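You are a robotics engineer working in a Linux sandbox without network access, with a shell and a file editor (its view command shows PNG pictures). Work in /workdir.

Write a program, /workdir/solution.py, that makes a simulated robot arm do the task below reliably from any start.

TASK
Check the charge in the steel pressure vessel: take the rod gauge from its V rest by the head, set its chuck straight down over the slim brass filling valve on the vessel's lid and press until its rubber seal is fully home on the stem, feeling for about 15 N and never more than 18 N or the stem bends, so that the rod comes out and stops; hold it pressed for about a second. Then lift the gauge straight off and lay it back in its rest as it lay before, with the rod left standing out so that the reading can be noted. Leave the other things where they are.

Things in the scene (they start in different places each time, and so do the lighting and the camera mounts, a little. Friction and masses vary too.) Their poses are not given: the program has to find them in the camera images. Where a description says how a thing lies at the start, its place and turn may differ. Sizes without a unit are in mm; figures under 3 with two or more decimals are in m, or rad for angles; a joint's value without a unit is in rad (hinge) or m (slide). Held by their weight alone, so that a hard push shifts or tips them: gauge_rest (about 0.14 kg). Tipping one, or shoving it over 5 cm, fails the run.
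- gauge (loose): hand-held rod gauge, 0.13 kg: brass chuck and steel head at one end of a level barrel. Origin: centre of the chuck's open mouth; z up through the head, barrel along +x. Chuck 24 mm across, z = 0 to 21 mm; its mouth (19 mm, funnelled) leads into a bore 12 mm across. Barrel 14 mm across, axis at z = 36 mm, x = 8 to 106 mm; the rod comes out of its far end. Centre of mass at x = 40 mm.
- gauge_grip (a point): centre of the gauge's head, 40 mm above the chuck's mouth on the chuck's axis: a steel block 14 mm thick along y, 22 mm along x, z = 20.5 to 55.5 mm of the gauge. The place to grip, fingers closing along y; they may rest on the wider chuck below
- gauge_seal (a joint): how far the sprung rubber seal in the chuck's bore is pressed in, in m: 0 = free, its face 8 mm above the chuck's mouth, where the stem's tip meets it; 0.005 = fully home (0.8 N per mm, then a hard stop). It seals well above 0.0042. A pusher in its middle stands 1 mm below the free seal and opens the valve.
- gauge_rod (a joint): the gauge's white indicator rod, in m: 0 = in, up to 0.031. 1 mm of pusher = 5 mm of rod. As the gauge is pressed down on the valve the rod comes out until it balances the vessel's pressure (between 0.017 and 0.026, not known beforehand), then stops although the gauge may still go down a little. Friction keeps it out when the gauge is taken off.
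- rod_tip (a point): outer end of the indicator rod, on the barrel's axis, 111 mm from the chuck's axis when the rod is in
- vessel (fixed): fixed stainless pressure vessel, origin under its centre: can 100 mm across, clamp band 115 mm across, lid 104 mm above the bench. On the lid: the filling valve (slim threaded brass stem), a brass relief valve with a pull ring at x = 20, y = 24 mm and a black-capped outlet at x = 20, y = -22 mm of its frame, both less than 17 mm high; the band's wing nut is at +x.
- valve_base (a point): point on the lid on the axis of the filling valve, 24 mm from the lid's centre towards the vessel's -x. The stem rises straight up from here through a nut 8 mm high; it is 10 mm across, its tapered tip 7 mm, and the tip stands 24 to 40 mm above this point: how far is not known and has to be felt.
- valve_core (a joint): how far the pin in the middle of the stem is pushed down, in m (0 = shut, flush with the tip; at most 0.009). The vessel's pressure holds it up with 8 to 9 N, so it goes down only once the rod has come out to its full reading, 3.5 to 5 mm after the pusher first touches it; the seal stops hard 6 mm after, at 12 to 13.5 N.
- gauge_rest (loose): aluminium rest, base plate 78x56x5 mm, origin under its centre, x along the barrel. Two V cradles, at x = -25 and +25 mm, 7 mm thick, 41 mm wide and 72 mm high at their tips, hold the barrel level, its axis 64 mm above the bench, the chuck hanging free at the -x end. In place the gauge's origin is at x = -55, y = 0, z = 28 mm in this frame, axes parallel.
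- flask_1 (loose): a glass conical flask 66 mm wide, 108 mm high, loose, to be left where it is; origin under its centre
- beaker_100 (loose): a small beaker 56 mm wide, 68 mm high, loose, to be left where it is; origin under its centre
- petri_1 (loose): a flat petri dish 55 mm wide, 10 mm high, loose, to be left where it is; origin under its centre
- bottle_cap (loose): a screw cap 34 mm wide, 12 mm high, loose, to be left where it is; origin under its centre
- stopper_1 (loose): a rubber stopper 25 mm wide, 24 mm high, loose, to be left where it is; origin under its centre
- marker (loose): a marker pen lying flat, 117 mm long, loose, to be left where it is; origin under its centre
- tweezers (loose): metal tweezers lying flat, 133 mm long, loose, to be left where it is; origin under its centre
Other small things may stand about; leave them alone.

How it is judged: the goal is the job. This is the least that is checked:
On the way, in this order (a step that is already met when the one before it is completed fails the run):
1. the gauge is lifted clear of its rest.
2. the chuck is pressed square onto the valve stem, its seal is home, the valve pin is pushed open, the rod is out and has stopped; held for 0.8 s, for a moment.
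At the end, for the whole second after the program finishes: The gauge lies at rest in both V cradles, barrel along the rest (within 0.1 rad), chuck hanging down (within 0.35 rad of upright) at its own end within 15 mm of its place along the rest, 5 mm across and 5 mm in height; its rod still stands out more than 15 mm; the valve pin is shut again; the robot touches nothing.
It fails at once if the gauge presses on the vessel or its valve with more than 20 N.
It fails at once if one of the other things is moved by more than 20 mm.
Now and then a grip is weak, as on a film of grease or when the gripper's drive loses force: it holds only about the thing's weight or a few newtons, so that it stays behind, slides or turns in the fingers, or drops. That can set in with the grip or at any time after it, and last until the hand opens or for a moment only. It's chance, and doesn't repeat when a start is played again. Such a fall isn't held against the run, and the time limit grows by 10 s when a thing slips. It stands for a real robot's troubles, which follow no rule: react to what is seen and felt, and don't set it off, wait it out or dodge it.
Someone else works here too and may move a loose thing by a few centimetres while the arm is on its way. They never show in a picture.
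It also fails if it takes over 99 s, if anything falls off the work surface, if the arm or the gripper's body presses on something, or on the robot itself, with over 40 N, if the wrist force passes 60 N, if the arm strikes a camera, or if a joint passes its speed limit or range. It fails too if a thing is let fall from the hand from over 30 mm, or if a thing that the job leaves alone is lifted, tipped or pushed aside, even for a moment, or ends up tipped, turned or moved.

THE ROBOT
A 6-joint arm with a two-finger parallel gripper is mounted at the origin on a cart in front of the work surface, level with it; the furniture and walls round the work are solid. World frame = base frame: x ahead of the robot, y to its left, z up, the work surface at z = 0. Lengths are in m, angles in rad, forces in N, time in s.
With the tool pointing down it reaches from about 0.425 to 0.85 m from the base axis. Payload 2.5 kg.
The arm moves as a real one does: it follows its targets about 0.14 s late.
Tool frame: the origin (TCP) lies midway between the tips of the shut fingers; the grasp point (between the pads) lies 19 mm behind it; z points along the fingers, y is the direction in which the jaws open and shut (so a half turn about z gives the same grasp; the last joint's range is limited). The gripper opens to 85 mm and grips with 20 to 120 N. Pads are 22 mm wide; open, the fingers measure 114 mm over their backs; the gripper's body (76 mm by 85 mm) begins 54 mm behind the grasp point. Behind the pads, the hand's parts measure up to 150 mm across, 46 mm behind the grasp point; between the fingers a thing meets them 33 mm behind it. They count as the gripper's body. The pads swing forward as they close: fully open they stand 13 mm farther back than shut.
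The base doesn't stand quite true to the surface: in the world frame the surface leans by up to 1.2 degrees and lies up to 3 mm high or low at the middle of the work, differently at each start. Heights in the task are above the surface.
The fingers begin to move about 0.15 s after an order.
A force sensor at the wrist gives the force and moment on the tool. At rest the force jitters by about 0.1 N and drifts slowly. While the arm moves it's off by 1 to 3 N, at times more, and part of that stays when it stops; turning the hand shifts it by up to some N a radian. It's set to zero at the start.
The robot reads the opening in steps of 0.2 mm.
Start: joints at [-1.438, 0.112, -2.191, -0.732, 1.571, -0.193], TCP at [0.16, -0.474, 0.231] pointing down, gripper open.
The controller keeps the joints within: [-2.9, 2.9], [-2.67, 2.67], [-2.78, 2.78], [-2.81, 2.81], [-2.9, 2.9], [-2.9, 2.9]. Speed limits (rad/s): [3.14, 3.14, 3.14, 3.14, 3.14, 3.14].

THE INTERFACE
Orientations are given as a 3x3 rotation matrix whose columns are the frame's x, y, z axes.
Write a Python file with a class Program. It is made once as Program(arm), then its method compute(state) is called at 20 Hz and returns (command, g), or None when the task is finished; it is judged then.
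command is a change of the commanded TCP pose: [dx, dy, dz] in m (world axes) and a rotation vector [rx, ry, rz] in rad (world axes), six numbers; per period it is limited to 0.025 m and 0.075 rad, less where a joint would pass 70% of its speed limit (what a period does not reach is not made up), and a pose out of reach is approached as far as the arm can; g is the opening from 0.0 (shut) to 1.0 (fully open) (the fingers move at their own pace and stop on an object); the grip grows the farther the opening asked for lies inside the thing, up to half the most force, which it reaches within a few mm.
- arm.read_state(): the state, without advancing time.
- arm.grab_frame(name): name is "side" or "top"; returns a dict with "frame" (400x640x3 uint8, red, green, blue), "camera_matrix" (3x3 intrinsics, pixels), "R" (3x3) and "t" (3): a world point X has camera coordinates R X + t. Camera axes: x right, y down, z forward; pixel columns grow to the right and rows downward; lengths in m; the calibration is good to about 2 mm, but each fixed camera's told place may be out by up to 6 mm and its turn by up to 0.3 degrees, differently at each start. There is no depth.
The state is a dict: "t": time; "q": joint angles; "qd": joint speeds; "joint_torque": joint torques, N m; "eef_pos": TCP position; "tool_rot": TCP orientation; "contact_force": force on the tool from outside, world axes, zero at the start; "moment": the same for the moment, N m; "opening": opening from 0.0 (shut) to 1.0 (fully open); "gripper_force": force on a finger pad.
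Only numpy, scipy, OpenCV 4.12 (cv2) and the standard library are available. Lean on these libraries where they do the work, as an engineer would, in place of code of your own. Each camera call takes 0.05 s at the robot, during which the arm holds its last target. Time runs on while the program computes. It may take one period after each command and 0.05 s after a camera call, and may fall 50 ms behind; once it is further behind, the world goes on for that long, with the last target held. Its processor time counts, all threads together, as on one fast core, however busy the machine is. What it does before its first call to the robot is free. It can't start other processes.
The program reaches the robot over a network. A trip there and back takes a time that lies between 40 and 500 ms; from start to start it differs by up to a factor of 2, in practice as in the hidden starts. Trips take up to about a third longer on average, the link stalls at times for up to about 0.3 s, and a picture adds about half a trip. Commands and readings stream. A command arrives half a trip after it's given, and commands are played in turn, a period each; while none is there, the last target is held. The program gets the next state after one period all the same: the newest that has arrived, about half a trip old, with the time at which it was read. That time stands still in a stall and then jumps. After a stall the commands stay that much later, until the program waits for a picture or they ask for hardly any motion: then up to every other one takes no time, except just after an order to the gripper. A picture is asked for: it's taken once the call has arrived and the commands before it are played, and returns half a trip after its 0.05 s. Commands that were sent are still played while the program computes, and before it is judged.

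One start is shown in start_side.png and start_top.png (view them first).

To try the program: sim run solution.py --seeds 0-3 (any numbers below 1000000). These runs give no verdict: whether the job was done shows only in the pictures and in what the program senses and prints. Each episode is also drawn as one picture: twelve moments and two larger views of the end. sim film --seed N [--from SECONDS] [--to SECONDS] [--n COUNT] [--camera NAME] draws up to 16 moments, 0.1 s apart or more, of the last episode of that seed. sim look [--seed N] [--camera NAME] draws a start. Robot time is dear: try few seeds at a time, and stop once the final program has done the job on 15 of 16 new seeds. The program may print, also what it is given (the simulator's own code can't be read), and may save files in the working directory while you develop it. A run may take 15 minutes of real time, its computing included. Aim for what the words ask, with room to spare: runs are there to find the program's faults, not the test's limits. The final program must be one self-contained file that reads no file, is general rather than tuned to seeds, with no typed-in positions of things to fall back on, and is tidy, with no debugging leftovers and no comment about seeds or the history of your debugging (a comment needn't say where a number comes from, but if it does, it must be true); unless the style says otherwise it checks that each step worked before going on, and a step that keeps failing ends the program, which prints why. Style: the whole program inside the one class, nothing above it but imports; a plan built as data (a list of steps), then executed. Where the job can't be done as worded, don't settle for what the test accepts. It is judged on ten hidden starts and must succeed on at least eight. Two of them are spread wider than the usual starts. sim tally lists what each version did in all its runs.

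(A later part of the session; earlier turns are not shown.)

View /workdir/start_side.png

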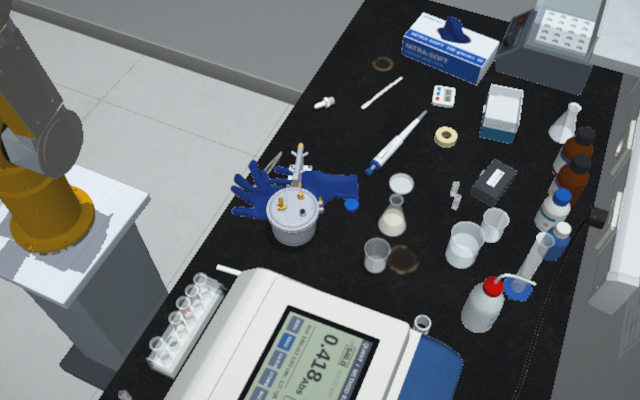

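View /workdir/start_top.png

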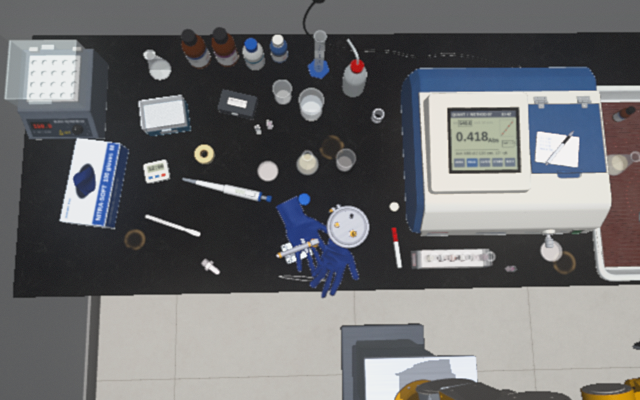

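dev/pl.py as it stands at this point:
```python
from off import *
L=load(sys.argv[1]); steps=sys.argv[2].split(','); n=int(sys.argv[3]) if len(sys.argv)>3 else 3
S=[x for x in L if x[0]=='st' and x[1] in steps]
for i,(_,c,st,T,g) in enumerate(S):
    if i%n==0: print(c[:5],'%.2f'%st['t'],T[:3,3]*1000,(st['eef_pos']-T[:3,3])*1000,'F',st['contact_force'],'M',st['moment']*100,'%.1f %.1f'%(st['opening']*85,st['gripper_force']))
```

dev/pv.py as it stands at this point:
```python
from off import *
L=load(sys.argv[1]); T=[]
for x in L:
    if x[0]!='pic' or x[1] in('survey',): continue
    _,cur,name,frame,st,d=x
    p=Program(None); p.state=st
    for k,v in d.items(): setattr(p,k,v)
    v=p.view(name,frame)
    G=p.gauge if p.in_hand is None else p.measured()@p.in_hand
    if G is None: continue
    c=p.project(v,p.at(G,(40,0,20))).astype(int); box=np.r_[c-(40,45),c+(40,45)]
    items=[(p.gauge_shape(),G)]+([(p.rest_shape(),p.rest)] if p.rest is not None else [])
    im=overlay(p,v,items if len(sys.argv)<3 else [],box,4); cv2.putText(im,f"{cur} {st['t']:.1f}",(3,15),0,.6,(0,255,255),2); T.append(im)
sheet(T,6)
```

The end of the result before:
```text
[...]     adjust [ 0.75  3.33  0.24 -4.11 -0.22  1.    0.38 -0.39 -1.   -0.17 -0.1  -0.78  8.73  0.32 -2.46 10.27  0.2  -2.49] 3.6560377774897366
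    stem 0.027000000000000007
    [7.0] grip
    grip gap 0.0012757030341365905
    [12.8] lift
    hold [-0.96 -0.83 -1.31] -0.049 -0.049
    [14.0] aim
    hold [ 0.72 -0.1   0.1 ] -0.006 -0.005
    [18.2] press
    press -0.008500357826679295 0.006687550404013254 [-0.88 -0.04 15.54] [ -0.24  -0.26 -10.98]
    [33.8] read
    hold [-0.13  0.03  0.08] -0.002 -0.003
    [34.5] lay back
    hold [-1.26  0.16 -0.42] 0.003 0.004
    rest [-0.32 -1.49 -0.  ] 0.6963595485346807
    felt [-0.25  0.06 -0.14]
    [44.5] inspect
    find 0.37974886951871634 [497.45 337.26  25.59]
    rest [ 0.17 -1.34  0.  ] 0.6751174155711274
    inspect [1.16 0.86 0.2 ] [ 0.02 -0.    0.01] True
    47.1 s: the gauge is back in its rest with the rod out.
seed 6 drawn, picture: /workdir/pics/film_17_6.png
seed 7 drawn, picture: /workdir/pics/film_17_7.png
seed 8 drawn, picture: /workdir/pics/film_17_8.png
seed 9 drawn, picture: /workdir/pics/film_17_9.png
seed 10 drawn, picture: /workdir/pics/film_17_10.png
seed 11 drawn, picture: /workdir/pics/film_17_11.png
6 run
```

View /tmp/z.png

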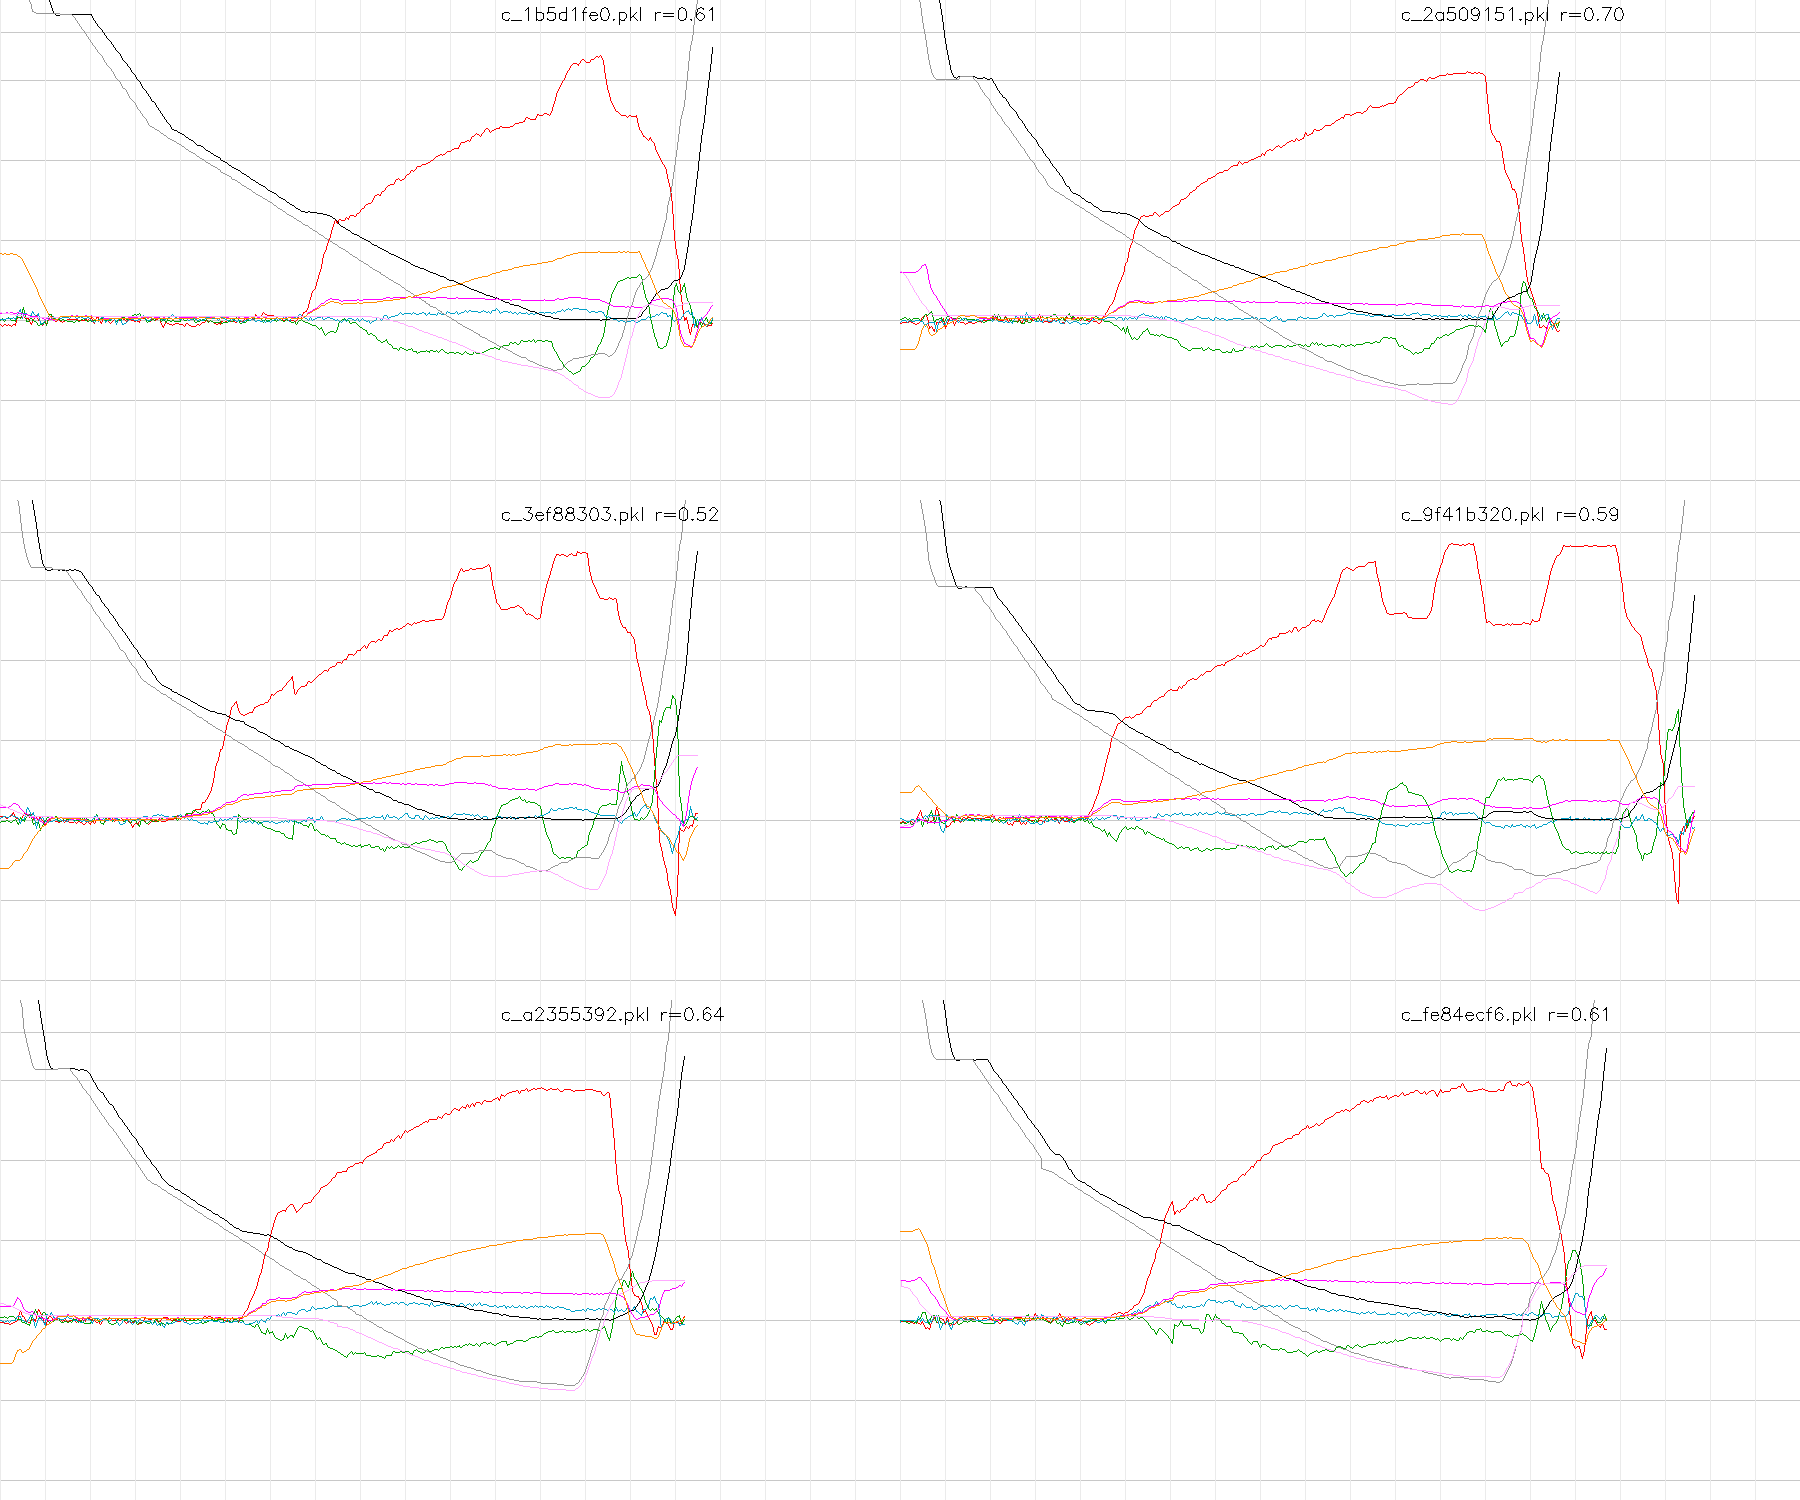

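```bash
cd /workdir/dev; python3 pl.py runs/c_1b5*.pkl 'lay back' 2 | sed -n 40,100p; python3 pv.py runs/c_1b5*.pkl; cd ..; sim film --seed 7 --from 43 --to 48 --n 12
```

View /tmp/z.png

```text
lay b 42.12 [649.8  248.03  65.79] [-1.02 -0.92 14.71] F [-0.58 -0.13 -2.21] M [-3.7   1.85  2.38] 13.0 62.1
lay b 42.23 [649.8  248.03  61.25] [ 0.38 -0.48 19.42] F [-0.58 -0.65 -0.82] M [-4.01 -0.64  0.98] 13.0 62.1
lay b 42.33 [649.8  248.03  57.62] [ 0.43 -0.42 20.48] F [-0.98 -0.84 -1.23] M [-3.25  1.68  1.54] 13.0 62.1
lay b 42.43 [649.8  248.03  55.51] [ 0.14 -0.46 18.04] F [-1.   -0.43 -1.24] M [-3.34  1.62  1.19] 13.0 62.1
lay b 42.53 [649.8  248.03  55.22] [-0.21 -0.49 13.06] F [-0.87 -0.74 -1.52] M [-3.05  0.37  0.37] 13.0 62.1
lay b 42.63 [649.8  248.03  55.22] [-0.16 -0.5   8.26] F [ 0.12 -0.23 -1.51] M [-2.71  0.58  0.95] 13.0 62.1
lay b 42.73 [649.8  248.03  55.22] [-0.2  -0.35  4.12] F [-0.92  0.32 -0.95] M [-2.79  0.51  1.03] 13.0 62.1
lay b 42.83 [649.8  248.03  55.22] [-0.25 -0.21  1.28] F [-1.1  -0.4  -1.34] M [-3.73  0.08  0.69] 13.0 62.1
lay b 42.92 [649.8  248.03  55.22] [-0.21 -0.11  0.08] F [-1.01 -0.54 -1.68] M [-3.38  1.44  0.66] 13.0 62.1
lay b 43.02 [649.8  248.03  55.22] [ 0.03 -0.01  0.17] F [-0.91 -0.49 -1.17] M [-3.53  0.22  0.74] 13.0 62.1
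lay b 43.12 [649.93 248.04  55.46] [0. 0. 0.] F [-0.77 -0.47 -1.1 ] M [-3.46  0.29  0.45] 13.0 62.1
lay b 43.23 [649.93 248.04  55.46] [0.   0.   0.01] F [-0.73 -0.35 -1.41] M [-4.41  0.54  0.68] 13.0 62.1
lay b 43.33 [649.93 248.04  55.46] [-0.05  0.04 -0.05] F [-0.98 -0.49 -1.38] M [-2.8   0.91  0.95] 13.0 62.1
lay b 43.36 [649.93 248.04  55.31] [-0.03  0.02  0.11] F [-0.94 -0.35 -1.36] M [-3.82  2.05  1.05] 13.0 62.1
lay b 43.36 [649.93 248.04  55.01] [-0.03  0.02  0.41] F [-0.94 -0.35 -1.36] M [-3.82  2.05  1.05] 13.0 62.1
lay b 43.61 [649.93 248.04  54.71] [-0.14  0.02  0.45] F [-0.92 -0.37 -1.66] M [-4.11  1.6   2.18] 13.0 62.1
lay b 43.72 [649.93 248.04  54.41] [-0.12  0.03  0.77] F [-0.87 -0.17 -1.55] M [-3.28 -0.49  1.36] 13.0 62.1
lay b 43.83 [649.93 248.04  54.11] [-0.15  0.04  1.01] F [-0.88 -0.31 -1.57] M [-4.02  0.65  1.56] 13.0 62.1
lay b 43.93 [649.93 248.04  53.81] [-0.13  0.04  1.34] F [-0.91 -0.45 -1.52] M [-2.61  0.29  1.14] 13.0 62.1
lay b 44.02 [649.93 248.04  53.51] [-0.16  0.01  1.48] F [-0.96 -0.2  -1.79] M [-3.15  1.26  0.82] 13.0 62.1
lay b 44.11 [649.93 248.04  53.21] [-0.22  0.04  1.42] F [-0.77 -0.46 -1.45] M [-2.56  0.84  1.71] 13.0 62.1
lay b 44.23 [649.93 248.04  52.91] [-0.24  0.04  1.35] F [-0.76 -0.61 -1.51] M [-2.59  0.48  1.98] 13.0 62.1
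lay b 44.33 [649.93 248.04  52.61] [-0.24  0.03  1.37] F [-0.96 -0.38 -0.74] M [-2.42  6.91  3.17] 13.0 62.1
lay b 44.43 [649.93 248.04  52.31] [-0.21  0.02  1.47] F [-1.04 -0.51 -0.41] M [-2.17  7.06  2.53] 13.0 62.1
lay b 44.53 [649.93 248.04  52.31] [-0.3   0.    1.04] F [-1.2  -0.46 -0.39] M [-2.15  8.34  2.62] 13.0 62.1
lay b 44.62 [649.93 248.04  52.31] [-0.31  0.    0.76] F [-1.02 -0.54 -0.4 ] M [-2.6   9.84  3.27] 13.0 62.1
lay b 44.73 [649.93 248.04  52.31] [-0.12  0.08  0.66] F [-1.29 -0.57 -0.12] M [-0.39 12.42  4.19] 13.0 62.2
lay b 44.83 [649.93 248.04  52.31] [0.03 0.13 0.59] F [-1.32 -0.62  0.7 ] M [ 3.07 16.46  3.48] 13.0 62.3
lay b 44.92 [649.93 248.04  52.31] [0.15 0.22 0.47] F [-1.63 -0.8   1.57] M [ 5.97 20.82  4.89] 13.0 62.4
lay b 45.01 [649.93 248.04  52.31] [0.24 0.24 0.4 ] F [-1.6  -0.91  2.11] M [11.41 23.21  4.94] 13.0 62.5
lay b 45.12 [649.93 248.04  52.31] [-0.21  0.05 -0.44] F [-0.87 -0.49 -0.45] M [0.05 4.19 0.61] 25.0 0.0
lay b 45.23 [649.93 248.04  52.31] [-0.03  0.08 -0.23] F [-0.72 -0.58 -0.01] M [0.71 2.24 1.05] 33.9 0.0
lay b 45.33 [649.93 248.04  52.31] [-0.16  0.04 -0.42] F [-0.86 -0.42 -0.25] M [0.89 3.19 0.46] 34.1 0.0
lay b 45.42 [649.91 248.09  55.27] [-0.03 -0.04 -3.24] F [-0.73 -0.43  0.14] M [1.58 1.33 0.31] 34.1 0.0
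lay b 45.52 [649.88 248.2   62.68] [ -0.09  -0.15 -10.76] F [-0.75 -0.45 -0.32] M [1.54 2.08 1.71] 34.1 0.0
lay b 45.62 [649.83 248.35  72.31] [  0.01  -0.31 -20.34] F [-0.77 -0.59 -0.02] M [1.16 2.03 0.38] 34.1 0.0
lay b 45.73 [649.79 248.5   81.94] [  0.04  -0.45 -29.98] F [-0.71 -0.4  -0.25] M [0.88 1.66 1.04] 34.1 0.0
lay b 45.83 [649.75 248.62  89.34] [  0.01  -0.61 -37.37] F [-0.56 -0.32 -0.22] M [0.86 0.39 1.58] 34.1 0.0
lay b 45.93 [649.74 248.66  92.31] [ -0.46  -0.77 -36.67] F [-0.64 -0.17 -0.71] M [0.02 3.4  1.35] 34.1 0.0
lay b 60.12 [642.58 243.58  88.77] [-0.16 -0.02 -4.42] F [-0.7  -0.46 -1.33] M [ 12.76 -18.25   0.21] 13.4 55.6
lay b 60.23 [644.15 243.98 101.71] [ -1.72  -0.47 -17.37] F [-0.71 -0.3  -1.27] M [ 12.48 -18.4    0.88] 13.4 55.6
lay b 60.32 [646.26 244.5  119.  ] [ -3.78  -1.15 -34.68] F [-0.67 -0.3  -1.31] M [ 11.69 -17.86   0.23] 13.4 55.6
lay b 60.41 [648.48 245.05 137.17] [ -5.98  -1.66 -52.8 ] F [-0.58 -0.14 -1.4 ] M [ 12.87 -18.45   0.7 ] 13.4 55.6
lay b 60.52 [650.37 245.52 152.72] [ -8.04  -2.07 -66.33] F [-0.69 -0.2  -2.59] M [ 14.11 -19.2    0.53] 13.4 55.6
lay b 60.52 [651.52 245.8  162.17] [ -9.19  -2.36 -75.78] F [-0.69 -0.2  -2.59] M [ 14.11 -19.2    0.53] 13.4 55.6
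lay b 60.73 [651.69 245.84 163.52] [ -5.89  -1.44 -52.  ] F [-0.68  0.27 -0.42] M [  8.3  -11.78   0.17] 13.4 55.6
lay b 60.82 [651.69 245.84 163.52] [ -2.98  -1.21 -36.7 ] F [ 0.03 -1.64  1.34] M [ 2.39 -6.9   0.65] 13.4 55.7
lay b 60.92 [651.69 245.84 163.52] [ -2.99  -0.87 -32.93] F [ 0.24  0.23 -1.48] M [  6.66 -14.72  -0.01] 13.4 55.6
lay b 61.02 [651.69 245.84 163.52] [ -4.88  -0.88 -29.21] F [-1.57  0.18 -3.81] M [ 2.25 -0.43  0.75] 13.4 55.5
lay b 61.11 [651.69 245.84 163.52] [ -1.5   -0.36 -13.91] F [-1.76  1.26 -0.15] M [ 0.71 -4.29  0.94] 13.4 55.6
lay b 61.23 [651.69 245.84 163.52] [ 0.5  -0.11 -1.51] F [-1.05 -0.35 -1.17] M [-2.12  0.58  0.51] 13.4 55.6
lay b 61.30 [651.69 245.84 163.52] [ 0.31 -0.11 -0.09] F [-0.56 -0.54 -1.28] M [-2.75  1.25  0.93] 13.4 55.6
lay b 61.41 [651.69 245.84 163.52] [-0.25 -0.02 -0.78] F [-0.71 -0.47 -1.63] M [-3.18  1.94  1.83] 13.4 55.6
lay b 61.52 [651.69 245.84 163.52] [ 0.11  0.12 -0.29] F [-0.64 -0.33 -1.34] M [-2.11 -0.61  0.19] 13.4 55.6
lay b 61.62 [651.71 245.96 164.39] [-0.  -0.  -1.3] F [-0.49 -0.33 -1.67] M [-2.57  0.04  0.43] 13.4 55.6
lay b 62.84 [651.71 245.96 173.1 ] [ 0.36 -0.09 -9.08] F [-0.67 -0.43 -1.71] M [-2.75 -0.19  0.98] 13.4 55.6
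lay b 62.94 [651.71 245.96 186.27] [  0.37  -0.09 -22.24] F [-0.62 -0.45 -1.6 ] M [-3.44  0.72  0.03] 13.4 55.6
lay b 63.04 [651.71 245.96 199.44] [  0.36  -0.08 -35.43] F [-0.64 -0.39 -1.54] M [-2.48  0.59  1.56] 13.4 55.6
lay b 63.14 [651.71 245.96 208.16] [  0.36  -0.14 -43.71] F [-0.42 -0.57 -2.  ] M [-3.79  0.12 -0.05] 13.4 55.6
lay b 63.23 [651.21 246.45 209.47] [ -0.    -0.86 -42.72] F [-0.48 -1.32 -2.83] M [-3.43  1.36  1.35] 13.4 55.6
lay b 63.34 [647.34 250.21 209.61] [  4.14  -4.55 -30.59] F [-0.44  0.05 -1.83] M [-3.59  1.18  0.85] 13.4 55.6
picture: /workdir/pics/part_0_7.png
```

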